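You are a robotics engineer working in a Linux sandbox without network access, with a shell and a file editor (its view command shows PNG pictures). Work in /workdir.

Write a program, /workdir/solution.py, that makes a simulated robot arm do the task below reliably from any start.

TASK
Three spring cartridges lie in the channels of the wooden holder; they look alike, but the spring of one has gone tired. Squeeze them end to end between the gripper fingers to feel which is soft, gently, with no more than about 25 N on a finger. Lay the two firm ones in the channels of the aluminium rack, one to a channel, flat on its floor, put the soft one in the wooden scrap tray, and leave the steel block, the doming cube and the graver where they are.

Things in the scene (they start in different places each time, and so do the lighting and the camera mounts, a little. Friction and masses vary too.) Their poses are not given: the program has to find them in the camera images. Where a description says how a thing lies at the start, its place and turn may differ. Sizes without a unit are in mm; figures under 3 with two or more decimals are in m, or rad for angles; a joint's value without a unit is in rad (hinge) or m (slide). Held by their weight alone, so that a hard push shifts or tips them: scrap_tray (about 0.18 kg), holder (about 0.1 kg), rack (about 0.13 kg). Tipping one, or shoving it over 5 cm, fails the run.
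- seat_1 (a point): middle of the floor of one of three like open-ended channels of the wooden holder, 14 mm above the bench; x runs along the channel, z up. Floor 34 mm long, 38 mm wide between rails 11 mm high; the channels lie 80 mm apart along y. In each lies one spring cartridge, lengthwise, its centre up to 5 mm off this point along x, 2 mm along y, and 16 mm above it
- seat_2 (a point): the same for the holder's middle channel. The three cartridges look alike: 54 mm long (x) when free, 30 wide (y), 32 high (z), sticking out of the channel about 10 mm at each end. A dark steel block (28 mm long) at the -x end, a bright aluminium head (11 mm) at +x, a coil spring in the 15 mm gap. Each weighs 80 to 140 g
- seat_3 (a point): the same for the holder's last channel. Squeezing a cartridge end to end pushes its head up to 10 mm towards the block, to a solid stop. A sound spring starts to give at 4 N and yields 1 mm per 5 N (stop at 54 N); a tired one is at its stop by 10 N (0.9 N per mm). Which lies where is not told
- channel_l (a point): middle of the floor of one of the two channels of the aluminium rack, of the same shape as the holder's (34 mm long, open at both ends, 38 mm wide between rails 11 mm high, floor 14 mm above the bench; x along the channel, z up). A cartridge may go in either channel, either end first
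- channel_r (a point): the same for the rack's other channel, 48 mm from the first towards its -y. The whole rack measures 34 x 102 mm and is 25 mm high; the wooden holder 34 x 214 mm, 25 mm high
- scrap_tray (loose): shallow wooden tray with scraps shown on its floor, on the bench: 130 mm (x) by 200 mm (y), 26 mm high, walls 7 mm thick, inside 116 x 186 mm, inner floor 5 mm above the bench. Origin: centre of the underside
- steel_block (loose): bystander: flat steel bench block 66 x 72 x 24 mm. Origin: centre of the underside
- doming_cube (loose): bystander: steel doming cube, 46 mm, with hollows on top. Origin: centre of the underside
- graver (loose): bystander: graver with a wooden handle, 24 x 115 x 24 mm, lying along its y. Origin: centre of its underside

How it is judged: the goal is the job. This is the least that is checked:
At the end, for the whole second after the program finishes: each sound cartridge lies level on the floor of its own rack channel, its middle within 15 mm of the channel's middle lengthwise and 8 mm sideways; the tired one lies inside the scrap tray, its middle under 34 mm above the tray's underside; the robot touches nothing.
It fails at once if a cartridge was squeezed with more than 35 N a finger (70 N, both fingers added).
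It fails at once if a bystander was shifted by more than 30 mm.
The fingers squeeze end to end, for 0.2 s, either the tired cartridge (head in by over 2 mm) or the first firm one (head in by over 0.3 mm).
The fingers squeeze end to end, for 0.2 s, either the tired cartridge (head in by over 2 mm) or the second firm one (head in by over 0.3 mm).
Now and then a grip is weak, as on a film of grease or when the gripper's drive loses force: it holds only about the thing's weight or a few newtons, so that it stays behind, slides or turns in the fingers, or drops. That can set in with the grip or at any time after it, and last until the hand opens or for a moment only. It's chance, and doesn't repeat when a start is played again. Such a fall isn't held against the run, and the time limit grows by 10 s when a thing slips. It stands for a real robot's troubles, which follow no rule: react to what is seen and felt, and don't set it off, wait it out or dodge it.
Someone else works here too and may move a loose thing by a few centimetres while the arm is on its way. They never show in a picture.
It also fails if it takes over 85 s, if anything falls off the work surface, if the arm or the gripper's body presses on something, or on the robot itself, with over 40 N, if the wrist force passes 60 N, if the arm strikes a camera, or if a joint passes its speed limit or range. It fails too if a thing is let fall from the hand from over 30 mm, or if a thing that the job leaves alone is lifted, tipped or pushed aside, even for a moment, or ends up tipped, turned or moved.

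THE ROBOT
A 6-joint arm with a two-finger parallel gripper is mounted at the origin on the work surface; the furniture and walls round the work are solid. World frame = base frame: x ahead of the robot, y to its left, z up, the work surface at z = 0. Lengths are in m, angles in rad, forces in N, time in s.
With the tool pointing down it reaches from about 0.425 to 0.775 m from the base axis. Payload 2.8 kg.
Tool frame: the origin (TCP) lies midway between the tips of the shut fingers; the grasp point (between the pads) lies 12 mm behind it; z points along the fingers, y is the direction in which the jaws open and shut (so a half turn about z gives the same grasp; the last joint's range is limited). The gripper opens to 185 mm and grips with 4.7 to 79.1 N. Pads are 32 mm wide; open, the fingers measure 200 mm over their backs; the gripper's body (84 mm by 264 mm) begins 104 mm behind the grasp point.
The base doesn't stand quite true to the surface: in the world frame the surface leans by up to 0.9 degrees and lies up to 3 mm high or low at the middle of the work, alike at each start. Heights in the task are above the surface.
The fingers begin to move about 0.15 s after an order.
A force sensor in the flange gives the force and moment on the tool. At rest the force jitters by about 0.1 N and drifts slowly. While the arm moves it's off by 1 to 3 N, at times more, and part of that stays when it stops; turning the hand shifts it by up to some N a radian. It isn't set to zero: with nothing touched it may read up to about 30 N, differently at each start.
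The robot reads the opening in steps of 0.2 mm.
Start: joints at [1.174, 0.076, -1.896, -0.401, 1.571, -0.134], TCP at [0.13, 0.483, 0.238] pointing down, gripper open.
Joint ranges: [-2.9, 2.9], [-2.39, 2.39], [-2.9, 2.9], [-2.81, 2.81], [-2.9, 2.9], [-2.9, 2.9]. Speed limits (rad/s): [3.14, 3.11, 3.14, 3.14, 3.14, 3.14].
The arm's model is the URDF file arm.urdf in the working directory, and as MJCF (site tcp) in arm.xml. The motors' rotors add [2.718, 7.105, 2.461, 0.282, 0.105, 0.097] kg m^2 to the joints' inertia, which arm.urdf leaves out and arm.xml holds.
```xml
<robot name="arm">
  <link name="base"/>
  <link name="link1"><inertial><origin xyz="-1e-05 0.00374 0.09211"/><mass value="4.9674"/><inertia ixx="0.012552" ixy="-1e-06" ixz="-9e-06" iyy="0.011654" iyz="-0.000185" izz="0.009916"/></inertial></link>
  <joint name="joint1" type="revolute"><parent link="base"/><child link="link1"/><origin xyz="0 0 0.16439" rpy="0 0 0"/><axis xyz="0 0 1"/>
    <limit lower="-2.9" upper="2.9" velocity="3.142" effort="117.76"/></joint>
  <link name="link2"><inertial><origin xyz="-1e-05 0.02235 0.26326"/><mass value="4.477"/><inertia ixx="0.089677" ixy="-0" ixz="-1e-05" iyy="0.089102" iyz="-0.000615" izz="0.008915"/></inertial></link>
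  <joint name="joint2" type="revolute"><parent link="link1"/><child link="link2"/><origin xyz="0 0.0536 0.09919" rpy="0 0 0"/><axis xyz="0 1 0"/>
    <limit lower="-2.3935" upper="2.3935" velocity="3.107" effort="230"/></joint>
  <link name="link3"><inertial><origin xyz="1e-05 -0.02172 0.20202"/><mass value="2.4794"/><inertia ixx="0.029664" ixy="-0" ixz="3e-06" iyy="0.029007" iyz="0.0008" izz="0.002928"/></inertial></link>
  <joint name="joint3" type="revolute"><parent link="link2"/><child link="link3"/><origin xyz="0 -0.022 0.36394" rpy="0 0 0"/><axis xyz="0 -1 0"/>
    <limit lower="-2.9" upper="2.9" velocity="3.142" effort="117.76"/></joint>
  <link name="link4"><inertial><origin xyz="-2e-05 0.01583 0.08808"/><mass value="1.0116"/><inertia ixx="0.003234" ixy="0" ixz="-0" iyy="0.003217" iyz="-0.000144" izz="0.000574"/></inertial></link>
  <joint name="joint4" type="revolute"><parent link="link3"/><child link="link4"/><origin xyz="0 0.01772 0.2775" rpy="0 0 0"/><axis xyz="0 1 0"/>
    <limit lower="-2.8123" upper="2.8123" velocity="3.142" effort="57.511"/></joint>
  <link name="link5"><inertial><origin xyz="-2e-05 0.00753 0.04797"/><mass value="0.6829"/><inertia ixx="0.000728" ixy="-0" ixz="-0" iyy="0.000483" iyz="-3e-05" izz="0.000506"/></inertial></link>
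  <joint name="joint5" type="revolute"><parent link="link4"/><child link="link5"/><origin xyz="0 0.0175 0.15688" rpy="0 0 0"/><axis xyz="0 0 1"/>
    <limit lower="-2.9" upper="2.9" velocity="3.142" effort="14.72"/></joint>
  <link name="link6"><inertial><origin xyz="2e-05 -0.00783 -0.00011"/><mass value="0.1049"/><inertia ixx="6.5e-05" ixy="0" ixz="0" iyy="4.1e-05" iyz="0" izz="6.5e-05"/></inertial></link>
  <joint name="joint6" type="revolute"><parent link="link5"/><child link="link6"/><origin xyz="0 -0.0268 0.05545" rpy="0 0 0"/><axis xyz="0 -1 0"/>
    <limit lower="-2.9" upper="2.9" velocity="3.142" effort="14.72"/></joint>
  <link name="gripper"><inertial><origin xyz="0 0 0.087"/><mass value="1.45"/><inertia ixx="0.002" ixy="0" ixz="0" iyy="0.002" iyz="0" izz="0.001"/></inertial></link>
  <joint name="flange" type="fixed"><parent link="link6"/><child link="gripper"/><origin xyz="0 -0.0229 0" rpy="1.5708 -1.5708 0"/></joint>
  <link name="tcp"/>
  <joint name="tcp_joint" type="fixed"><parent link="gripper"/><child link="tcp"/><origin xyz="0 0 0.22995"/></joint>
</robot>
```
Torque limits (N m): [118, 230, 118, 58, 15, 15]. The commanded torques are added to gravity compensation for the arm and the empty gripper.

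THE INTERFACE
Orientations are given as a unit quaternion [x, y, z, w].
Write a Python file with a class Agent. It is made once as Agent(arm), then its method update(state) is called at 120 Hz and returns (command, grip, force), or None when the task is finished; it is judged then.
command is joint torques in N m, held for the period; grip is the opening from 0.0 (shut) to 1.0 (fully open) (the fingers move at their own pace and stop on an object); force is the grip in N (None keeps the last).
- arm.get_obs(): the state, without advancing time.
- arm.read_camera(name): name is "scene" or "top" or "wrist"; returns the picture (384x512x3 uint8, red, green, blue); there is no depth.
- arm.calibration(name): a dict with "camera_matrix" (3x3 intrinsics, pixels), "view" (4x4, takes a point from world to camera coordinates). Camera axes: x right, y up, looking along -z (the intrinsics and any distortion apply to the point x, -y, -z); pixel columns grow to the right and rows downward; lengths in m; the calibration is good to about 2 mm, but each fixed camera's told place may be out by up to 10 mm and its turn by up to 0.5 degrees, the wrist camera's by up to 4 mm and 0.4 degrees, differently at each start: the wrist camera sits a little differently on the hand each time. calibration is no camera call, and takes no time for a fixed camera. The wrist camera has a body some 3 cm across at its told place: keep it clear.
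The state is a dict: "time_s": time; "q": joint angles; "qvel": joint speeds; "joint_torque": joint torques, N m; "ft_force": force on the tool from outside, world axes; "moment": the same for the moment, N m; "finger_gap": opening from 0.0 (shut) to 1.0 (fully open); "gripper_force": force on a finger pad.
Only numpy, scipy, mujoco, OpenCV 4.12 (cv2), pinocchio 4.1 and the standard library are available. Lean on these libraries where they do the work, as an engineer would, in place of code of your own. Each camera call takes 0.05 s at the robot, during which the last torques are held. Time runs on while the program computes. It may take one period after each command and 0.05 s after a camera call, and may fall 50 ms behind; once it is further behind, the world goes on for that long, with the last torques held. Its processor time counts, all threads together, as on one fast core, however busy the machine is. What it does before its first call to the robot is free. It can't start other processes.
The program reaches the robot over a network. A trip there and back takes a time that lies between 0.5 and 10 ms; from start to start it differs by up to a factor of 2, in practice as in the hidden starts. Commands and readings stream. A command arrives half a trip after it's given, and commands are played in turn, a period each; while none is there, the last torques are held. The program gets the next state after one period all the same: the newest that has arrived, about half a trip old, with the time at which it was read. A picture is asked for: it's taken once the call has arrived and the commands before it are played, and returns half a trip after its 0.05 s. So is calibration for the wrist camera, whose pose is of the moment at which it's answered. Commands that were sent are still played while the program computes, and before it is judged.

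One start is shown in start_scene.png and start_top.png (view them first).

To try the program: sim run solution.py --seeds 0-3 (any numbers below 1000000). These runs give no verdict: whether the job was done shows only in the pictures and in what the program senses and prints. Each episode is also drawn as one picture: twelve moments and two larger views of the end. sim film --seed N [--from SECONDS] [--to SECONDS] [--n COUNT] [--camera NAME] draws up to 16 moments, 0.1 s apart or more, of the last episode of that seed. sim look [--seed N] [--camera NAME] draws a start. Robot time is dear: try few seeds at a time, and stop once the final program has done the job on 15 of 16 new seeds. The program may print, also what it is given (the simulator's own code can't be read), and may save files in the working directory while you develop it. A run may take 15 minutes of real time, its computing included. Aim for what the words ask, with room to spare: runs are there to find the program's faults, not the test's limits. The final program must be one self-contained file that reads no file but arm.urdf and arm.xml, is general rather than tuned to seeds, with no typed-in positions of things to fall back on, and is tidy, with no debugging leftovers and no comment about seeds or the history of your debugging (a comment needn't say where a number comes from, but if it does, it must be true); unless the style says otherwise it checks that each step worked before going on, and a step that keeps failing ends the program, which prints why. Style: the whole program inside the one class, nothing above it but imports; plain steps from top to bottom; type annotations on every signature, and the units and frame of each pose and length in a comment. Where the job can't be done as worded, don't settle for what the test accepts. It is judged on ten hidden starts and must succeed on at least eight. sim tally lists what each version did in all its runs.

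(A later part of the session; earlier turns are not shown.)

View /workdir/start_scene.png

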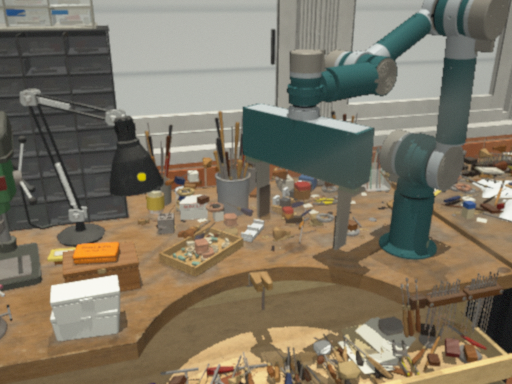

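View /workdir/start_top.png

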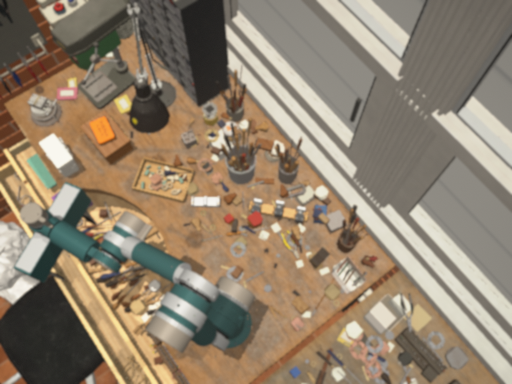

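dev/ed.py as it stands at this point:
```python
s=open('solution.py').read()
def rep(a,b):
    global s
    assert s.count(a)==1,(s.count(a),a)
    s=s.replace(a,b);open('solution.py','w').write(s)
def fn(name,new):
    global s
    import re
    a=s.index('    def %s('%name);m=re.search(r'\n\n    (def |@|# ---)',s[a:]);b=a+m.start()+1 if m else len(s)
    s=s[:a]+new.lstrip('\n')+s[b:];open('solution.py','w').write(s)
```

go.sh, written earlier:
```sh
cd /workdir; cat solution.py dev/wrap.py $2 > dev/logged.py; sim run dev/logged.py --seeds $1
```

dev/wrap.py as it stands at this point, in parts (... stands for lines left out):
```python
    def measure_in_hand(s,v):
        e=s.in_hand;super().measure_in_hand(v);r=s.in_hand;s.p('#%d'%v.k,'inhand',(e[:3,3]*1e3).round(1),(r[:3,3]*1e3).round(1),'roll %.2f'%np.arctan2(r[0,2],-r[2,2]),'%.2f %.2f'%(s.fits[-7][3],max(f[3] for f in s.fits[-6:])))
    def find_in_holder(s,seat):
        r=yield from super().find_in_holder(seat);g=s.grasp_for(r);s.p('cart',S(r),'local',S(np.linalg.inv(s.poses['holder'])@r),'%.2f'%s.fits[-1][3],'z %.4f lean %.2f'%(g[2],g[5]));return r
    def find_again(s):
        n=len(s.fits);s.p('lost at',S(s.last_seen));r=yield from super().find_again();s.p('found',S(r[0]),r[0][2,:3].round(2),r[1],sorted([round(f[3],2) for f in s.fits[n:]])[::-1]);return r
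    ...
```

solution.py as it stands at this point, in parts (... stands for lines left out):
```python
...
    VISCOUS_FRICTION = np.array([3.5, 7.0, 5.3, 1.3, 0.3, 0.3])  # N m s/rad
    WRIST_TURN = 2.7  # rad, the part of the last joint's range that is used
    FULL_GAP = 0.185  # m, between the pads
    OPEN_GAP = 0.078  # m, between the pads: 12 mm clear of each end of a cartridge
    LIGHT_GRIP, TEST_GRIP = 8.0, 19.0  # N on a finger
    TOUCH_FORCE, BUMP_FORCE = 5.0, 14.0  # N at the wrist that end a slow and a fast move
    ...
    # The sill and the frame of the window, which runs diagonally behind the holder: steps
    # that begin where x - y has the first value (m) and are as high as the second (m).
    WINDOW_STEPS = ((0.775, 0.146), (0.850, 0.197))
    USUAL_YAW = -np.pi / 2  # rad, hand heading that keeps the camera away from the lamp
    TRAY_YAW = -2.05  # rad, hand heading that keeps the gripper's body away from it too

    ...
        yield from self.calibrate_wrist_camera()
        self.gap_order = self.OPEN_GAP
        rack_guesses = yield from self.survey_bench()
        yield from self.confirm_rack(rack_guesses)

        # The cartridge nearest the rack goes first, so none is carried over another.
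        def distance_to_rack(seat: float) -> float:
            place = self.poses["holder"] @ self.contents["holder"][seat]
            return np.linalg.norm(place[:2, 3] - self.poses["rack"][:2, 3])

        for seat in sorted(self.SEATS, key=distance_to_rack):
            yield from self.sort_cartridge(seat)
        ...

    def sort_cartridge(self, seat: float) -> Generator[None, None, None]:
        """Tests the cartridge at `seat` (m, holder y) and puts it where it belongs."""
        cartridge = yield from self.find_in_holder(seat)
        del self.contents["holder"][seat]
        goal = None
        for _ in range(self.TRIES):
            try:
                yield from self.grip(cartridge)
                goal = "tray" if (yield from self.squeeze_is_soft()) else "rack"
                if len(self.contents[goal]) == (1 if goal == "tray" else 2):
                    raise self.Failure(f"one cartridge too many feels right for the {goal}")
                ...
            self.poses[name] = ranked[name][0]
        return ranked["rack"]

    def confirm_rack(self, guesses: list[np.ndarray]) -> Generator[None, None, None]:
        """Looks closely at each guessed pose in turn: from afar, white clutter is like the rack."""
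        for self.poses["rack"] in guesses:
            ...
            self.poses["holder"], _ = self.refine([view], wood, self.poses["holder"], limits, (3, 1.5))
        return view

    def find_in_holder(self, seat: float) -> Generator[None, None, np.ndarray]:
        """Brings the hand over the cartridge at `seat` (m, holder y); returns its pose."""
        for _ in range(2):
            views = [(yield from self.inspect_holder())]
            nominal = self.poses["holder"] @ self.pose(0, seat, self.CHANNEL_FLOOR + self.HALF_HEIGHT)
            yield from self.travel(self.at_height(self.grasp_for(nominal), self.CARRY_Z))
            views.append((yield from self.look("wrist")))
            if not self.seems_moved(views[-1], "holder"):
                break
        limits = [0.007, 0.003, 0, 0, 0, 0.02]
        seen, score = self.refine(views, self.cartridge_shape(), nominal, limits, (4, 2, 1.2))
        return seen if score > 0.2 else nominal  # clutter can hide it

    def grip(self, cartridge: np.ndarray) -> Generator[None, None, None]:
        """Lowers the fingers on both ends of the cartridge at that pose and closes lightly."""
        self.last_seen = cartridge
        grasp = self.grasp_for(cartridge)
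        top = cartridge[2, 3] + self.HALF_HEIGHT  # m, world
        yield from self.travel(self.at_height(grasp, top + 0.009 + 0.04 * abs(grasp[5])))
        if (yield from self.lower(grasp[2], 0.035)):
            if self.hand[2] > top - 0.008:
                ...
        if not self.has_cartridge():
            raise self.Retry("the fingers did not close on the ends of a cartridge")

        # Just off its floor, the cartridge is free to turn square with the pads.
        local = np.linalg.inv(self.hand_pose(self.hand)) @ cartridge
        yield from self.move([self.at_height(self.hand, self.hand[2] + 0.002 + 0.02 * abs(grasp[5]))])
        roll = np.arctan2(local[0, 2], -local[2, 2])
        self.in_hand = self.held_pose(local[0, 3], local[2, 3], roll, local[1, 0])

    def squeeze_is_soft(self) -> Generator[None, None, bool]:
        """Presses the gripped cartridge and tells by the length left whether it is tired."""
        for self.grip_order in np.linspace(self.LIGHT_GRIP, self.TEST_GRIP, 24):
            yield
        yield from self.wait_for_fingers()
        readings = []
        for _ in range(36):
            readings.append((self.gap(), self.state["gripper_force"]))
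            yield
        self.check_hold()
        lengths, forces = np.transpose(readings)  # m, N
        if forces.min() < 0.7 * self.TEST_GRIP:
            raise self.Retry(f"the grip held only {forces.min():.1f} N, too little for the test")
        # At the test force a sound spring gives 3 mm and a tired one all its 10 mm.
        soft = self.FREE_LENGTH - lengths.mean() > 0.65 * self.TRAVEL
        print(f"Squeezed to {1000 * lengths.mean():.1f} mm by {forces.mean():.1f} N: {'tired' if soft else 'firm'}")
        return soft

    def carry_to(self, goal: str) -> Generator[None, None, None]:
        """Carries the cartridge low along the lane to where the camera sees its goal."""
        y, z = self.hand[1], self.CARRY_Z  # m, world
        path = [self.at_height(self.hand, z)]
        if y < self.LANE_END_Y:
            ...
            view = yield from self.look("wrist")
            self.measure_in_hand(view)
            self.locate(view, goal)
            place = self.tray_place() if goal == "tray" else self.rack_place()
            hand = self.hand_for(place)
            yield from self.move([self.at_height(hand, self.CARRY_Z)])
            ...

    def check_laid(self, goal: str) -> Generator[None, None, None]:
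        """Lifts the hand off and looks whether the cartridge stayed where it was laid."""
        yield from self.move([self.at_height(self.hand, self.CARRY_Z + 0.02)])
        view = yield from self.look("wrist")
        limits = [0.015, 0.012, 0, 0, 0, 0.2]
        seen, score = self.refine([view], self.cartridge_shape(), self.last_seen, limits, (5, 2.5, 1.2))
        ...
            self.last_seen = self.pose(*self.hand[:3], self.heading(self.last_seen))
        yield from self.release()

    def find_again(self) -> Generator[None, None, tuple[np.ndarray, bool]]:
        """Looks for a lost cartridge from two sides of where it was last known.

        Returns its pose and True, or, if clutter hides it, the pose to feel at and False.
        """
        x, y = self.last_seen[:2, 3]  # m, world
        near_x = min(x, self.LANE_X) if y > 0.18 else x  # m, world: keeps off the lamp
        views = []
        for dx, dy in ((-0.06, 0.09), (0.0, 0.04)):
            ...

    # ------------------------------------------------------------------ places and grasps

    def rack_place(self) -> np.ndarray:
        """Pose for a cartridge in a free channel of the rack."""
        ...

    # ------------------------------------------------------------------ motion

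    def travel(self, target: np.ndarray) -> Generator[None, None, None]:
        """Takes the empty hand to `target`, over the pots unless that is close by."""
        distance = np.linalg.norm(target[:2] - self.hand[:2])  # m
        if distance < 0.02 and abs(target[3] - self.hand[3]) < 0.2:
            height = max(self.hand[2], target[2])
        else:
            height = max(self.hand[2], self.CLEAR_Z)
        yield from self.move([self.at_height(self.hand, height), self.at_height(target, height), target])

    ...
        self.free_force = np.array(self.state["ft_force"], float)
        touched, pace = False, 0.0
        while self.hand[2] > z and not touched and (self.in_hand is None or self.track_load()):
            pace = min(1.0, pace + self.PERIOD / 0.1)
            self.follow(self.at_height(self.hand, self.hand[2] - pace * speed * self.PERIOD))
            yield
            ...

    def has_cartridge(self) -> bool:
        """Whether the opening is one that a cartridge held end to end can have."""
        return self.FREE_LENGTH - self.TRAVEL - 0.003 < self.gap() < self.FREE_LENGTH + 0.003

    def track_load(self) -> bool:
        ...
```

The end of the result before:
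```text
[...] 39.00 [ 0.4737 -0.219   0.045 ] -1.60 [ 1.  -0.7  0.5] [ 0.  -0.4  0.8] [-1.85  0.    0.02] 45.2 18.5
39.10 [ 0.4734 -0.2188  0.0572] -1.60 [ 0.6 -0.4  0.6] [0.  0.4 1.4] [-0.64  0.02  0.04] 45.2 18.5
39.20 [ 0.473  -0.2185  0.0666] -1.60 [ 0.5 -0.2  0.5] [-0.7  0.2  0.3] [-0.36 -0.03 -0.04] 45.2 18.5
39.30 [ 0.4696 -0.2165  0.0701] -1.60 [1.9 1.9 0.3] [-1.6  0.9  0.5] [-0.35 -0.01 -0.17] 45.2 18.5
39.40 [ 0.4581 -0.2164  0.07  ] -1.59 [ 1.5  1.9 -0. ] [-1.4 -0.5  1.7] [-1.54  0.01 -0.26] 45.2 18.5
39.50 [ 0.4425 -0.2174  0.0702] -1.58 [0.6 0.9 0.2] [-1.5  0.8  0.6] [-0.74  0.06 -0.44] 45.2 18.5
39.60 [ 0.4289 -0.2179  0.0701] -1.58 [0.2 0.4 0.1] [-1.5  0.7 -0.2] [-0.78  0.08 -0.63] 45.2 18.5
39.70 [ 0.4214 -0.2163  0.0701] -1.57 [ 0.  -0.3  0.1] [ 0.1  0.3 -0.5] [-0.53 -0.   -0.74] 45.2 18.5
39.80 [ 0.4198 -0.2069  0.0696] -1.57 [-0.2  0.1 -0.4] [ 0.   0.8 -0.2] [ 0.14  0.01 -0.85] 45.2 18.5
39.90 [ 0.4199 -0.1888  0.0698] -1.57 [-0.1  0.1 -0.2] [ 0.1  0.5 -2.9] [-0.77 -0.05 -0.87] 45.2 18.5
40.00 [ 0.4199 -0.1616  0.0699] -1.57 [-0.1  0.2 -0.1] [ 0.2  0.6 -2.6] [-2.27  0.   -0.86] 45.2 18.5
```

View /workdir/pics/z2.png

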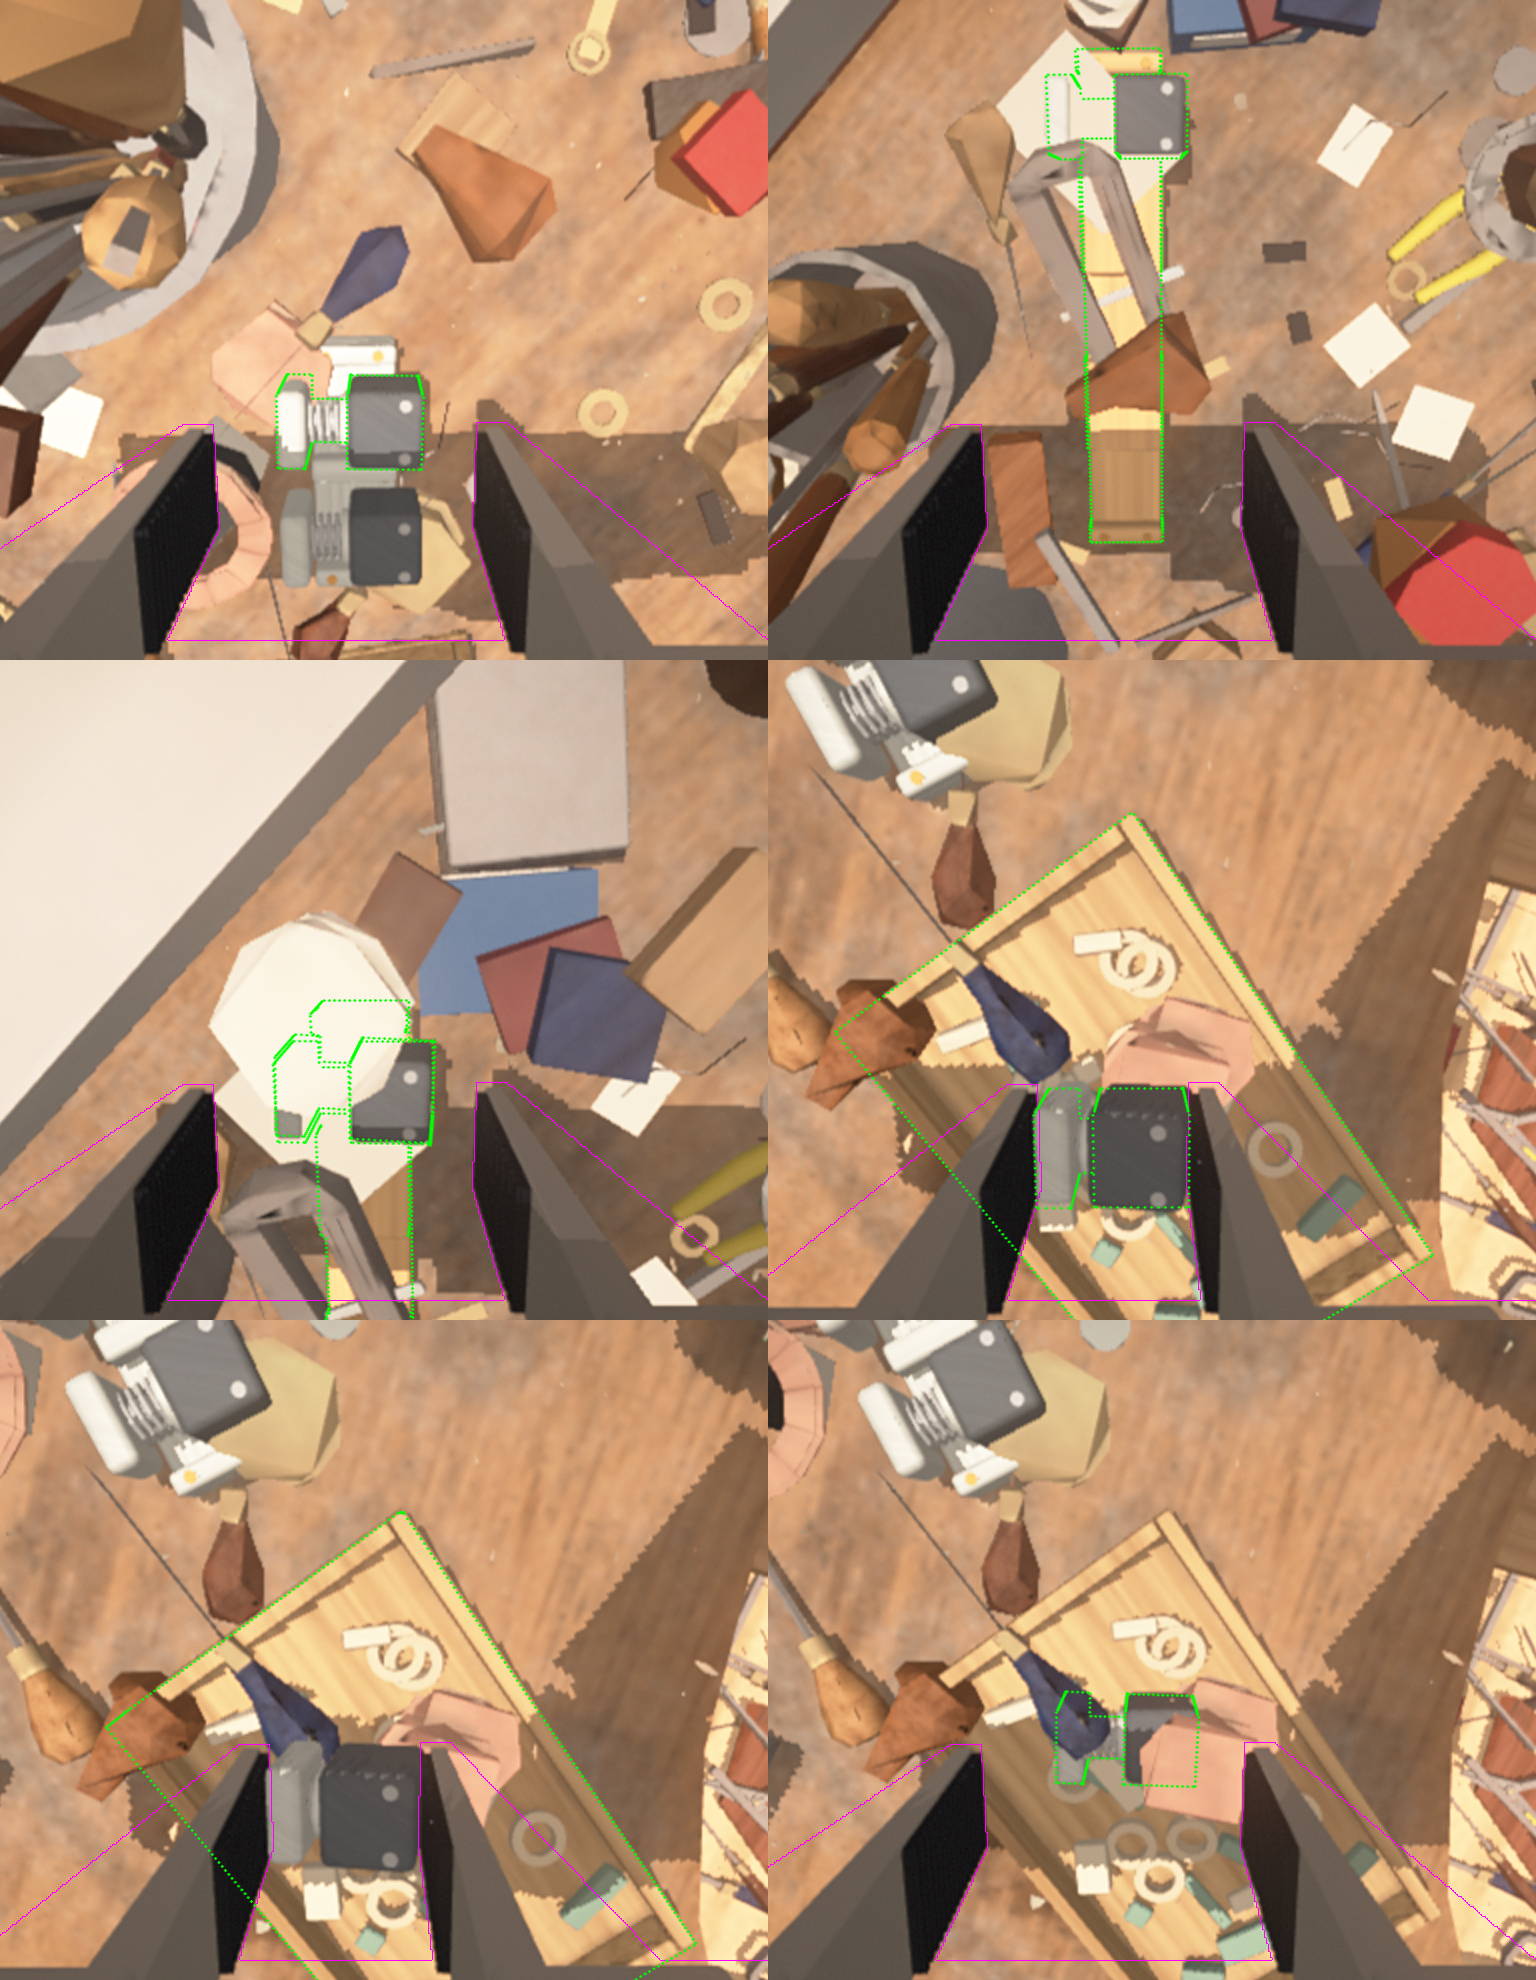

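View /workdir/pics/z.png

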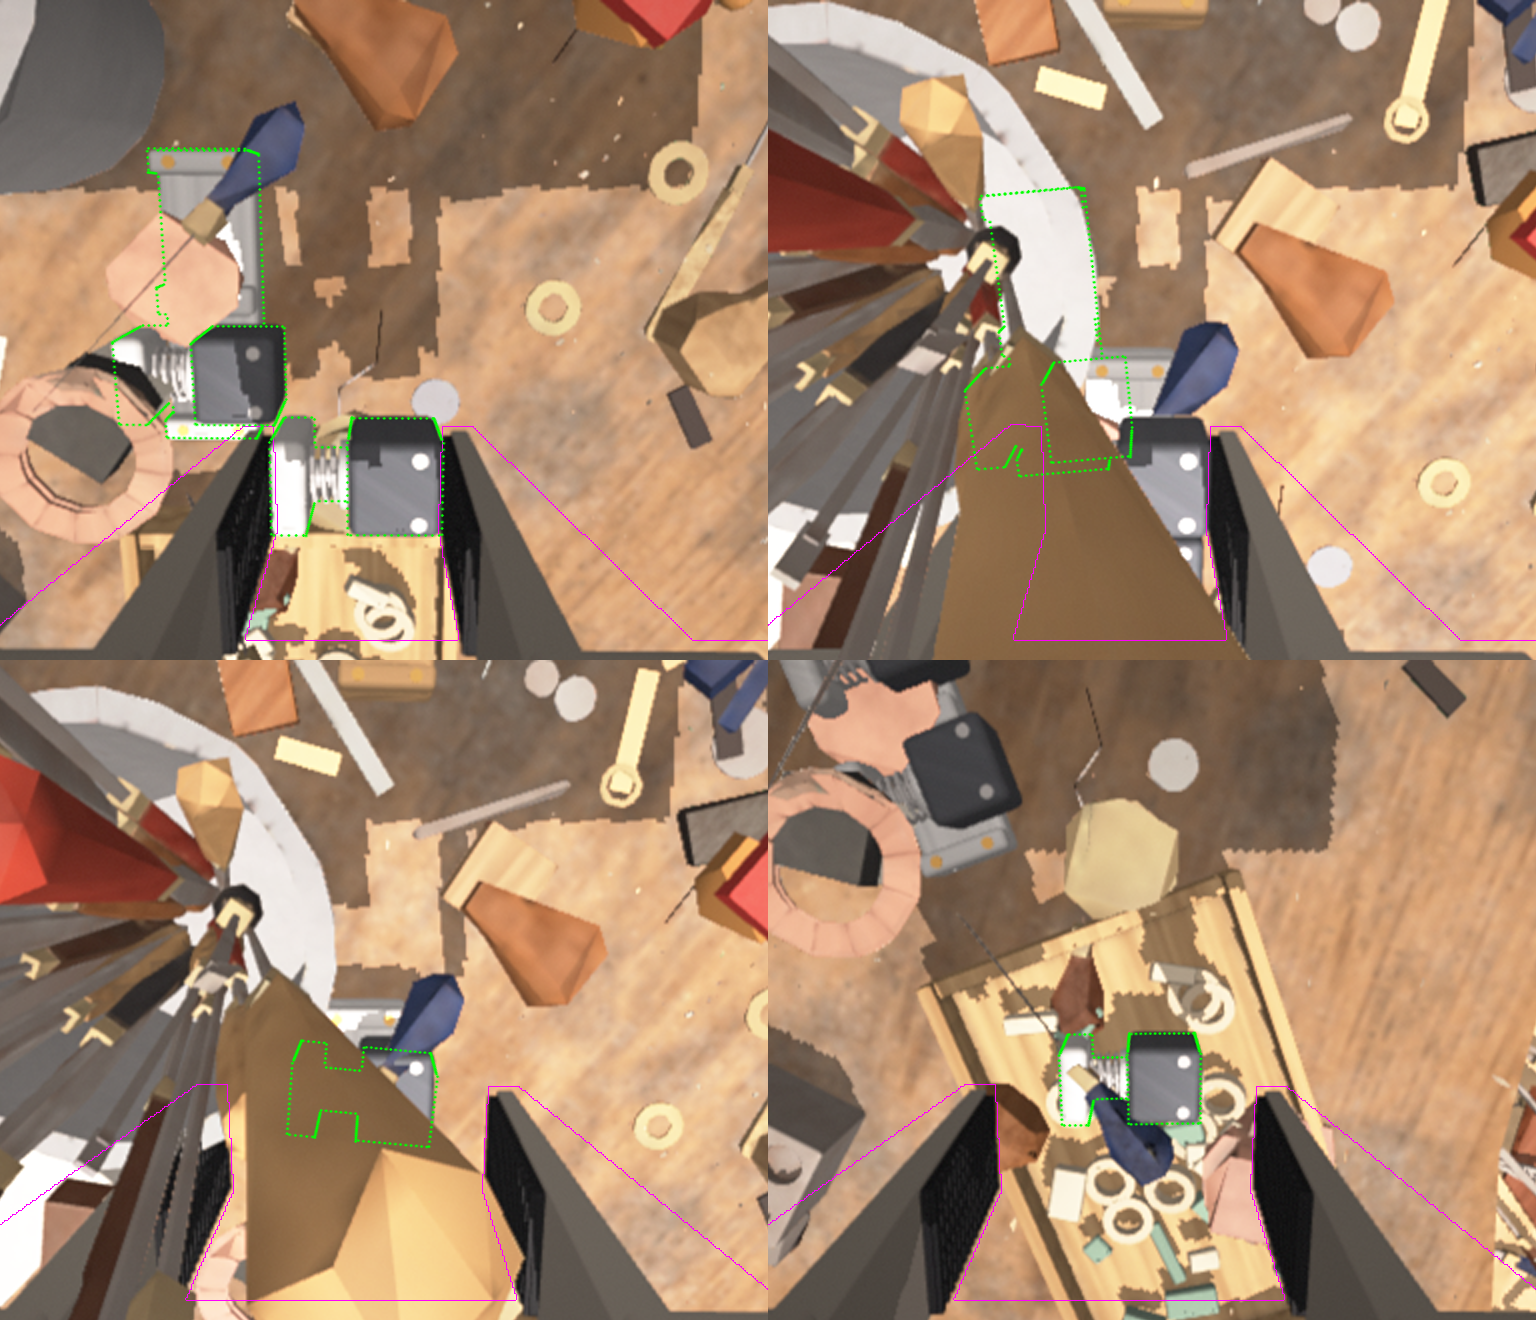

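```bash
cd /workdir; cat > dev/e5.py <<'E'
from ed import *
rep("OPEN_GAP = 0.078  # m, between the pads: 12 mm clear of each end of a cartridge","OPEN_GAP = 0.068  # m, between the pads: 7 mm clear of each end of a cartridge")
rep('''        yield from self.confirm_rack(rack_guesses)
''','''        yield from self.inspect_tray()
        yield from self.confirm_rack(rack_guesses)
''')
rep('''    def confirm_rack(''','''    def inspect_tray(self) -> Generator[None, None, None]:
        """Locates the tray with the empty hand's camera, keeping to the side away from the lamp."""
        x, y = self.poses["tray"][:2, 3]  # m, world
        yield from self.travel(np.array([min(x, self.LAMP_CLEAR_X), y + 0.06, self.CLEAR_Z + 0.06, self.USUAL_YAW, 0, 0]))
        self.locate((yield from self.look("wrist")), "tray")

    def confirm_rack(''')
rep("    USUAL_YAW =","    LAMP_CLEAR_X = 0.41  # m, up to this TCP x the gripper's body passes in front of the lamp\n    USUAL_YAW =")
rep("min(x, self.LANE_X) if y > 0.18 else x  # m, world: keeps off the lamp","min(x, self.LAMP_CLEAR_X) if y > 0.18 else x  # m, world")
rep("cartridge = yield from self.find_in_holder(seat)","cartridge, seen = yield from self.find_in_holder(seat)")
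rep('''                yield from self.grip(cartridge)
''','''                yield from self.grip(cartridge, seen)
                yield from self.regrip_if_leaning(cartridge)
''')
rep('''Generator[None, None, np.ndarray]:
        """Brings the hand over the cartridge at `seat` (m, holder y); returns its pose."""''','''Generator[None, None, tuple[np.ndarray, bool]]:
        """Brings the hand over the cartridge at `seat` (m, holder y).

        Returns its pose and True, or, if clutter hides it, the seat's pose for it and False.
        """''')
rep('''        seen, score = self.refine(views, self.cartridge_shape(), nominal, limits, (4, 2, 1.2))
        return seen if score > 0.2 else nominal  # clutter can hide it
''','''        pose, score = self.refine(views, self.cartridge_shape(), nominal, limits, (4, 2, 1.2))
        return (pose, True) if score > 0.2 else (nominal, False)
''')
rep('''            nominal = self.poses["holder"] @ self.pose(0, seat, self.CHANNEL_FLOOR + self.HALF_HEIGHT)
''','''            nominal = self.channel_place("holder", seat)
''')
rep("def grip(self, cartridge: np.ndarray)","def grip(self, cartridge: np.ndarray, seen: bool)")
rep('''        top = cartridge[2, 3] + self.HALF_HEIGHT  # m, world
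''','''        self.gap_order = self.OPEN_GAP + 0.03 * abs(grasp[5]) + (0.0 if seen else 0.012)
        top = cartridge[2, 3] + self.HALF_HEIGHT  # m, world
''')
rep('''
        # Just off its floor, the cartridge is free to turn square with the pads.
        local = np.linalg.inv(self.hand_pose(self.hand)) @ cartridge
        yield from self.move([self.at_height(self.hand, self.hand[2] + 0.002 + 0.02 * abs(grasp[5]))])
        roll = np.arctan2(local[0, 2], -local[2, 2])
        self.in_hand = self.held_pose(local[0, 3], local[2, 3], roll, local[1, 0])
''','''
        local = np.linalg.inv(self.hand_pose(self.hand)) @ cartridge
        self.in_hand = self.held_pose(local[0, 3], local[2, 3], np.arctan2(local[0, 2], -local[2, 2]), local[1, 0])
        yield from self.move([self.at_height(self.hand, self.hand[2] + 0.002)])  # off its floor

    def regrip_if_leaning(self, cartridge: np.ndarray) -> Generator[None, None, None]:
        """A hand that leans clear of the window holds the cartridge by its edges, which will
        not do for the test: it goes into a free seat further out, to be gripped squarely."""
        if abs(self.hand_pose(self.hand)[:3, 2] @ cartridge[:3, 0]) < 0.05:
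            return
        seats = [self.channel_place("holder", y) for y in self.SEATS if y not in self.contents["holder"]]
        seats = [seat for seat in seats if abs(self.grasp_for(seat)[5]) < 0.05]
        if not seats:
            raise self.Failure("no free seat is far enough from the window for a square grip")
        seat = min(seats, key=lambda seat: np.linalg.norm(seat[:2, 3] - cartridge[:2, 3]))
        hand = self.hand_over(seat, seat[2, 3])
        hand[5] = self.hand[5]
        hand[:3] -= self.hand_pose(hand)[:3, :3] @ self.in_hand[:3, 3]
        above = hand[2] + self.RAIL_TOP  # m, world
        yield from self.move([self.at_height(self.hand, above), self.at_height(hand, above)])
        touched = yield from self.lower(hand[2] - 0.005, 0.025)
        yield from self.release(0.03 * abs(hand[5]))
        if not touched or self.hand[2] > hand[2] + 0.007:
            raise self.Retry("the cartridge did not meet the floor of the free seat")
        yield from self.grip(seat @ self.pose(0, 0, 0, 0 if seat[:3, 0] @ cartridge[:3, 0] > 0 else np.pi), True)
''')
rep('''        # At the test force a sound spring gives 3 mm and a tired one all its 10 mm.
        soft = self.FREE_LENGTH - lengths.mean() > 0.65 * self.TRAVEL
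''','''        # At the test force a sound spring gives 3 mm and a tired one all its 10 mm.
        if lengths.mean() > self.FREE_LENGTH - 0.0005:
            raise self.Retry("the cartridge is askew between the pads")
        soft = self.FREE_LENGTH - lengths.mean() > 0.6 * self.TRAVEL
''')
fn('release','''
    def release(self, extra: float = 0.0) -> Generator[None, None, None]:
        """Opens the fingers, `extra` m wider than usual."""
        self.in_hand = None
        self.gap_order = self.OPEN_GAP + extra
        for _ in range(240):
            yield
            if self.gap() > self.gap_order - 0.002:
                return
        raise self.Failure("the fingers do not open")
''')
rep('''        yield from self.move([self.at_height(self.hand, self.CARRY_Z + 0.02)])
''','''        above = self.at_height(self.hand, self.CARRY_Z + 0.02)
        back = min(above[0], self.LANE_X + 0.02)  # m, world x: further out, brushes block the view
        yield from self.move([above, np.r_[back, above[1:]]])
''')
rep("self.gap() < self.FREE_LENGTH + 0.003","self.gap() < self.FREE_LENGTH + 0.009")
fn('rack_place','''
    def channel_place(self, name: str, y: float) -> np.ndarray:
        """Pose for a cartridge in the channel at y (m, own frame) of the holder or the rack."""
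        return self.poses[name] @ self.pose(0, y, self.CHANNEL_FLOOR + self.HALF_HEIGHT)

    def rack_place(self) -> np.ndarray:
        """Pose for a cartridge in a free channel of the rack, the far one first."""
        places = [self.channel_place("rack", y) for y in self.CHANNELS if y not in self.contents["rack"]]
        return max(places, key=lambda place: place[1, 3])
''')
rep('''            place = self.poses["holder"] @ self.contents["holder"][seat]
            return np.linalg.norm(place[:2, 3] - self.poses["rack"][:2, 3])
''','''            return np.linalg.norm((self.channel_place("holder", seat) - self.poses["rack"])[:2, 3])
''')
rep("pace = min(1.0, pace + self.PERIOD / 0.1)","pace = min(1.0, pace + self.PERIOD / 0.1, 0.2 + (self.hand[2] - z) / 0.003)")
fn('travel','''
    def travel(self, target: np.ndarray) -> Generator[None, None, None]:
        """Takes the empty hand to `target`, over the pots unless that is close by."""
        close_by = np.linalg.norm(target[:2] - self.hand[:2]) < 0.02 and abs(target[3] - self.hand[3]) < 0.2
        height = max(self.hand[2], target[2], self.CARRY_Z if close_by else self.CLEAR_Z)  # m, world
        yield from self.move([self.at_height(self.hand, height), self.at_height(target, height), target])
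''')
E
python dev/e5.py; sed -i 's/r=yield from super().find_in_holder(seat);/r,sn=yield from super().find_in_holder(seat);/; s/%(g\[2\],g\[5\]));return r/%(g[2],g[5]));return r,sn/' dev/wrap.py
sed -i 's/24:27/25:28/g; s/27:30/28:31/g' dev/bump.py
cat > dev/drop.py <<'E'

import random
Logged=Agent
class Agent(Logged):
    """test only: lets one cartridge go in mid-carry, to exercise the recovery"""
    def __init__(s,arm):
        super().__init__(arm);R=random.SystemRandom();s.which=R.randrange(3);s.delay=R.uniform(.4,4.5);s.t0=None;s.cnt=0;print('DROP',s.which,s.delay)
    def carry_to(s,g):
        if s.cnt==s.which:s.t0=s.state['time_s']+s.delay
        s.cnt+=1
        yield from super().carry_to(g)
    def update(s,st):
        r=super().update(st)
        if r is not None and s.t0 and s.t0<st['time_s']<s.t0+.25 and r[1]==0:return r[0],.058/.185,r[2]
        return r
E
bash dev/go.sh 1 dev/drop.py;  bash dev/go.sh 5-8
```

```text
seed 1: ran (64.45 s, 3.34 s of it while the program computed)
  peaks (forces smoothed over 0.04 s; joint_speed as a share of its limit): {'wrist_N': 6.84, 'joint_speed': 0.55}
  printed:
    data/r_009.pkl
    DROP 2 2.3385250739873933
      5.0 #2 tray 0.06 (0.4879 0.3613 -0.0015 0.138) 0.46
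      6.6 #3 rack 0.03 (0.4824 0.1661 -0.0015 -0.036) 0.63
      8.2 #4 holder 0.06 (0.4721 -0.1354 -0.0015 0.006) 0.40
      9.5 #5 holder 0.29 (0.4718 -0.1353 -0.0015 0.005) 0.29
      9.5 cart (0.4710 -0.0550 0.0285 0.005) local (-0.0021 0.0804 0.0300 0.018) 0.67 z 0.0215 lean 0.00
    Squeezed to 51.0 mm by 18.9 N: firm
     15.9 #6 inhand [ 0.  0. -7.] [ 0.5  0.  -7. ] roll 0.00 0.57 0.59
     15.9 #6 rack 0.64 (0.4825 0.1656 -0.0015 -0.024) 0.64
     17.0 #7 rack 0.51 (0.4822 0.1661 -0.0015 -0.035) 0.51
     18.7 lower True z 0.0220 of 0.0135
     20.2 register rack True (0.0009 0.0244 0.0300 0.012) 0.55
     21.9 #9 holder 0.38 (0.4725 -0.1374 -0.0015 -0.006) 0.38
     23.2 #10 holder 0.26 (0.4723 -0.1371 -0.0015 -0.005) 0.27
     23.2 cart (0.4683 -0.1366 0.0285 -0.002) local (-0.0038 -0.0012 0.0300 0.011) 0.32 z 0.0335 lean 0.00
    Squeezed to 50.8 mm by 19.0 N: firm
     29.5 #11 inhand [0. 0. 5.] [-0.1 -0.   5. ] roll 0.00 0.60 0.63
     29.5 #11 rack 0.71 (0.4824 0.1658 -0.0015 -0.028) 0.71
     30.7 #12 rack 0.32 (0.4822 0.1661 -0.0015 -0.028) 0.32
     32.3 lower True z 0.0340 of 0.0255
     33.7 register rack True (0.0006 -0.0230 0.0300 0.016) 0.52
     35.4 #14 holder 0.43 (0.4727 -0.1374 -0.0015 -0.005) 0.43
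     37.0 #15 holder 0.18 (0.4721 -0.1370 -0.0015 0.009) 0.18
     37.0 cart (0.4728 -0.2184 0.0285 -0.033) local (0.0018 -0.0829 0.0300 -0.020) 0.28 z 0.0285 lean 0.14
     42.2 lower True z 0.0288 of 0.0235
    Squeezed to 43.5 mm by 19.0 N: tired
    Trying again: the cartridge slipped out of the fingers
     50.2 lost at (0.4772 0.2879 0.0650 -0.369)
     52.5 found (0.4574 0.2414 0.0152 -0.011) [0. 0. 1.] True [0.75, 0.74, 0.73, 0.73, 0.73, 0.73, 0.6, 0.48, 0.47, 0.32, 0.32, 0.29, 0.28, 0.26, 0.22, 0.22, 0.12]
     52.5 register tray False (-0.0467 -0.1146 0.0167 -0.149) 0.74
    Squeezed to 43.8 mm by 19.0 N: tired
     58.6 #18 inhand [ 0.  0. -7.] [ 1.4 -0.  -7. ] roll -0.00 0.53 0.53
     58.6 #18 tray 0.25 (0.4870 0.3655 -0.0015 0.121) 0.40
     59.3 #19 tray 0.40 (0.4871 0.3652 -0.0015 0.122) 0.40
     61.5 lower True z 0.0138 of 0.0045
     63.0 register tray True (-0.0000 -0.0400 0.0210 -0.601) 0.13
    Done: two firm cartridges in the rack, the tired one in the tray.
     63.0 max grip 19.5 fix [2.1633 3.6276 0.1908]
seed 1 drawn, picture: /workdir/pics/film_14_1.png
1 run
seed 5: ran (49.04 s, 2.56 s of it while the program computed)
  peaks (forces smoothed over 0.04 s; joint_speed as a share of its limit): {'wrist_N': 7.95, 'joint_speed': 0.59}
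  printed:
    data/r_010.pkl
      4.8 #2 tray 0.34 (0.4883 0.3437 -0.0015 0.138) 0.48
      6.6 #3 rack 0.56 (0.4392 0.0973 -0.0015 -0.021) 0.66
      8.1 #4 holder 0.43 (0.4317 -0.1597 -0.0015 -0.128) 0.52
      9.5 #5 holder 0.39 (0.4312 -0.1605 -0.0015 -0.087) 0.39
      9.5 cart (0.4429 -0.0808 0.0285 -0.087) local (0.0045 0.0796 0.0300 -0.000) 0.67 z 0.0215 lean 0.00
    Squeezed to 51.0 mm by 18.9 N: firm
     15.7 #6 inhand [ 0.  0. -7.] [ 0.  0. -7.] roll 0.00 0.58 0.60
     15.7 #6 rack 0.62 (0.4395 0.0969 -0.0015 -0.020) 0.62
     16.8 #7 rack 0.36 (0.4383 0.0620 -0.0015 -0.018) 0.41
     18.6 lower True z 0.0217 of 0.0135
     19.7 register rack True (0.0006 0.0241 0.0300 -0.018) 0.65
     21.3 #9 holder 0.57 (0.4304 -0.1596 -0.0015 -0.107) 0.57
     22.6 #10 holder 0.45 (0.4311 -0.1604 -0.0015 -0.089) 0.45
     22.6 cart (0.4304 -0.1604 0.0285 -0.076) local (-0.0011 -0.0008 0.0300 0.010) 0.69 z 0.0215 lean 0.00
    Squeezed to 43.8 mm by 18.9 N: tired
     29.9 #11 inhand [ 0.  0. -7.] [ 0.4  0.  -7. ] roll -0.00 0.55 0.57
     29.9 #11 tray 0.41 (0.4879 0.3441 -0.0015 0.137) 0.41
     30.5 #12 tray 0.41 (0.4879 0.3441 -0.0015 0.137) 0.41
     32.6 lower True z 0.0140 of 0.0045
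     34.1 register tray True (-0.0000 -0.0400 0.0210 -0.617) 0.23
     36.1 #14 holder 0.54 (0.4306 -0.1592 -0.0015 -0.108) 0.55
     37.6 #15 holder 0.20 (0.4262 -0.2214 -0.0015 -0.090) 0.21
     37.6 cart (0.4210 -0.2386 0.0285 -0.105) local (-0.0037 -0.0795 0.0300 -0.019) 0.49 z 0.0335 lean 0.00
    Squeezed to 50.7 mm by 19.0 N: firm
     43.8 #16 inhand [-0.  0.  5.] [-0.3 -0.   5. ] roll 0.00 0.62 0.65
     43.8 #16 rack 0.67 (0.4391 0.0971 -0.0015 -0.018) 0.67
     45.0 #17 rack 0.28 (0.4390 0.0971 -0.0015 -0.021) 0.28
     46.6 lower True z 0.0341 of 0.0255
     47.7 register rack True (0.0000 -0.0240 0.0300 -0.000) 0.35
    Done: two firm cartridges in the rack, the tired one in the tray.
     47.7 max grip 19.4 fix [-2.562  -0.1287 -2.0688]
seed 6: ran (49.62 s, 2.99 s of it while the program computed)
  peaks (forces smoothed over 0.04 s; joint_speed as a share of its limit): {'wrist_N': 6.85, 'joint_speed': 0.43}
  printed:
    data/r_010.pkl
      5.2 #2 tray 0.41 (0.4661 0.3219 -0.0015 -0.040) 0.42
      6.8 #3 rack 0.46 (0.4688 0.1474 -0.0015 -0.054) 0.77
      8.4 #4 holder 0.26 (0.4409 -0.1548 -0.0015 0.134) 0.36
      9.8 #5 holder 0.23 (0.4411 -0.1526 -0.0015 0.140) 0.28
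      9.8 cart (0.4298 -0.0730 0.0285 0.117) local (-0.0050 0.0825 0.0300 0.015) 0.67 z 0.0215 lean 0.00
    Squeezed to 51.0 mm by 18.9 N: firm
     16.2 #6 inhand [ 0.  0. -7.] [ 0.4  0.  -7. ] roll -0.00 0.52 0.53
     16.2 #6 rack 0.74 (0.4689 0.1471 -0.0015 -0.051) 0.74
     17.2 #7 rack 0.53 (0.4687 0.1478 -0.0015 -0.054) 0.53
     18.9 lower True z 0.0223 of 0.0135
     20.4 register rack True (0.0004 0.0245 0.0300 0.000) 0.54
     22.1 #9 holder 0.43 (0.4434 -0.1550 -0.0015 0.099) 0.43
     23.4 #10 holder 0.32 (0.4432 -0.1553 -0.0015 0.100) 0.32
     23.4 cart (0.4381 -0.1554 0.0285 0.097) local (-0.0053 -0.0004 0.0300 -0.006) 0.54 z 0.0215 lean 0.00
    Squeezed to 51.0 mm by 18.9 N: firm
     29.9 #11 inhand [ 0.  0. -7.] [ 0.6  0.  -7. ] roll 0.00 0.53 0.54
     29.9 #11 rack 0.76 (0.4688 0.1472 -0.0015 -0.051) 0.76
     31.2 #12 rack 0.29 (0.4688 0.1479 -0.0015 -0.055) 0.29
     32.9 lower True z 0.0222 of 0.0135
     34.3 register rack True (0.0002 -0.0223 0.0300 0.051) 0.46
     36.0 #14 holder 0.53 (0.4433 -0.1552 -0.0015 0.099) 0.53
     37.5 #15 holder 0.18 (0.4474 -0.1974 -0.0015 0.106) 0.23
     37.5 cart (0.4513 -0.2351 0.0285 0.084) local (-0.0002 -0.0810 0.0300 -0.018) 0.35 z 0.0325 lean 0.02
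    Squeezed to 43.5 mm by 19.0 N: tired
     44.4 #16 inhand [0. 0. 4.] [-0.1 -0.   4. ] roll -0.00 0.52 0.55
     44.4 #16 tray 0.33 (0.4662 0.3230 -0.0015 -0.044) 0.33
     44.8 #17 tray 0.33 (0.4662 0.3230 -0.0015 -0.044) 0.33
     46.8 lower True z 0.0247 of 0.0155
     48.2 register tray True (0.0001 -0.0385 0.0210 -0.425) 0.50
    Done: two firm cartridges in the rack, the tired one in the tray.
     48.2 max grip 19.3 fix [ 0.6138 -0.2165  2.5338]
seed 7: ran (50.34 s, 3.39 s of it while the program computed)
  peaks (forces smoothed over 0.04 s; joint_speed as a share of its limit): {'wrist_N': 7.22, 'joint_speed': 0.56}
  printed:
    data/r_010.pkl
      5.1 #2 tray 0.04 (0.4703 0.3599 -0.0015 -0.081) 0.39
      6.8 #3 rack 0.15 (0.4586 0.1634 -0.0015 0.101) 0.70
      8.4 #4 holder 0.11 (0.4566 -0.1250 -0.0015 -0.091) 0.37
      9.8 #5 holder 0.30 (0.4573 -0.1250 -0.0015 -0.080) 0.31
      9.8 cart (0.4631 -0.0457 0.0285 -0.099) local (-0.0024 0.0796 0.0300 0.004) 0.66 z 0.0215 lean 0.00
    Squeezed to 51.0 mm by 18.9 N: firm
     16.2 #6 inhand [ 0.  0. -7.] [ 0.5  0.  -7. ] roll -0.00 0.52 0.54
     16.2 #6 rack 0.68 (0.4586 0.1640 -0.0015 0.102) 0.68
     17.4 #7 rack 0.63 (0.4588 0.1639 -0.0015 0.097) 0.63
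     19.1 lower True z 0.0217 of 0.0135
     20.5 register rack True (0.0005 0.0246 0.0300 -0.000) 0.62
     22.2 #9 holder 0.34 (0.4566 -0.1258 -0.0015 -0.123) 0.34
     23.5 #10 holder 0.30 (0.4577 -0.1257 -0.0015 -0.103) 0.30
     23.5 cart (0.4625 -0.1251 0.0285 -0.121) local (0.0051 0.0005 0.0300 -0.018) 0.29 z 0.0215 lean 0.00
    Squeezed to 44.6 mm by 19.0 N: tired
     30.9 #11 inhand [ 0.  0. -7.] [ 0.1 -0.  -7. ] roll 0.00 0.33 0.35
     30.9 #11 tray 0.27 (0.4705 0.3595 -0.0015 -0.081) 0.27
     31.2 #12 tray 0.27 (0.4705 0.3595 -0.0015 -0.082) 0.27
     33.4 lower True z 0.0132 of 0.0045
     34.9 register tray True (0.0004 -0.0385 0.0210 -0.341) 0.45
     36.8 #14 holder 0.43 (0.4567 -0.1259 -0.0015 -0.123) 0.43
     38.4 #15 holder 0.20 (0.4590 -0.1276 -0.0015 -0.161) 0.23
     38.4 cart (0.4460 -0.2058 0.0285 -0.122) local (-0.0031 -0.0814 0.0300 -0.019) 0.49 z 0.0335 lean 0.00
    Squeezed to 50.7 mm by 19.0 N: firm
     44.7 #16 inhand [0. 0. 5.] [0.8 0.  5. ] roll -0.00 0.57 0.60
     44.7 #16 rack 0.74 (0.4585 0.1636 -0.0015 0.107) 0.74
     46.0 #17 rack 0.38 (0.4585 0.1638 -0.0015 0.104) 0.38
     47.6 lower True z 0.0341 of 0.0255
     49.0 register rack True (0.0005 -0.0231 0.0300 -0.021) 0.59
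    Done: two firm cartridges in the rack, the tired one in the tray.
     49.0 max grip 19.4 fix [0.7226 1.7874 0.5416]
seed 8: ran (49.84 s, 2.74 s of it while the program computed)
  peaks (forces smoothed over 0.04 s; joint_speed as a share of its limit): {'wrist_N': 7.54, 'joint_speed': 0.58}; upsets: ['rack was moved 16 mm at 5.9 s']
  printed:
    data/r_011.pkl
      4.8 #2 tray 0.18 (0.4764 0.3501 -0.0015 0.089) 0.54
      6.5 #3 rack 0.04 (0.4624 0.1510 -0.0015 -0.039) 0.79
      8.0 #4 holder 0.21 (0.4094 -0.1410 -0.0015 -0.092) 0.57
      9.5 #5 holder 0.41 (0.4098 -0.1408 -0.0015 -0.086) 0.42
      9.5 cart (0.4164 -0.0621 0.0285 -0.118) local (-0.0029 0.0792 0.0300 -0.010) 0.73 z 0.0215 lean 0.00
    Squeezed to 51.0 mm by 18.9 N: firm
     15.8 #6 inhand [ 0.  0. -7.] [ 0.5 -0.  -7. ] roll -0.00 0.57 0.61
     15.8 #6 rack 0.75 (0.4627 0.1510 -0.0015 -0.035) 0.75
     16.9 #7 rack 0.64 (0.4626 0.1514 -0.0015 -0.036) 0.64
     18.6 lower True z 0.0224 of 0.0135
     20.0 register rack True (0.0003 0.0247 0.0300 -0.000) 0.64
     21.8 #9 holder 0.54 (0.4102 -0.1408 -0.0015 -0.109) 0.54
     23.1 #10 holder 0.40 (0.4108 -0.1413 -0.0015 -0.106) 0.40
     23.1 cart (0.4085 -0.1401 0.0285 -0.110) local (-0.0023 0.0008 0.0300 -0.002) 0.76 z 0.0215 lean 0.00
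    Squeezed to 43.8 mm by 18.9 N: tired
     30.2 #11 inhand [-0.  0. -7.] [ 0.5  0.  -7. ] roll -0.00 0.51 0.54
     30.2 #11 tray 0.32 (0.4766 0.3506 -0.0015 0.088) 0.32
     30.8 #12 tray 0.32 (0.4764 0.3509 -0.0015 0.088) 0.32
     33.0 lower True z 0.0140 of 0.0045
     34.5 register tray True (0.0000 -0.0400 0.0210 -0.568) 0.36
     36.4 #14 holder 0.62 (0.4109 -0.1414 -0.0015 -0.106) 0.62
     38.0 #15 holder 0.20 (0.4102 -0.1426 -0.0015 -0.055) 0.27
     38.0 cart (0.4060 -0.2221 0.0285 -0.111) local (0.0040 -0.0810 0.0300 -0.003) 0.64 z 0.0335 lean 0.00
    Squeezed to 50.8 mm by 19.0 N: firm
     44.2 #16 inhand [0. 0. 5.] [0.3 0.  5. ] roll 0.00 0.62 0.66
     44.2 #16 rack 0.77 (0.4627 0.1509 -0.0015 -0.030) 0.77
     45.5 #17 rack 0.35 (0.4625 0.1516 -0.0015 -0.037) 0.35
     47.0 lower True z 0.0346 of 0.0255
     48.4 register rack True (0.0006 -0.0233 0.0300 -0.032) 0.62
    Done: two firm cartridges in the rack, the tired one in the tray.
     48.4 max grip 19.3 fix [1.3784 1.9761 0.3846]
seed 5 drawn, picture: /workdir/pics/film_18_5.png
seed 6 drawn, picture: /workdir/pics/film_18_6.png
seed 7 drawn, picture: /workdir/pics/film_18_7.png
seed 8 drawn, picture: /workdir/pics/film_18_8.png
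4 run
```

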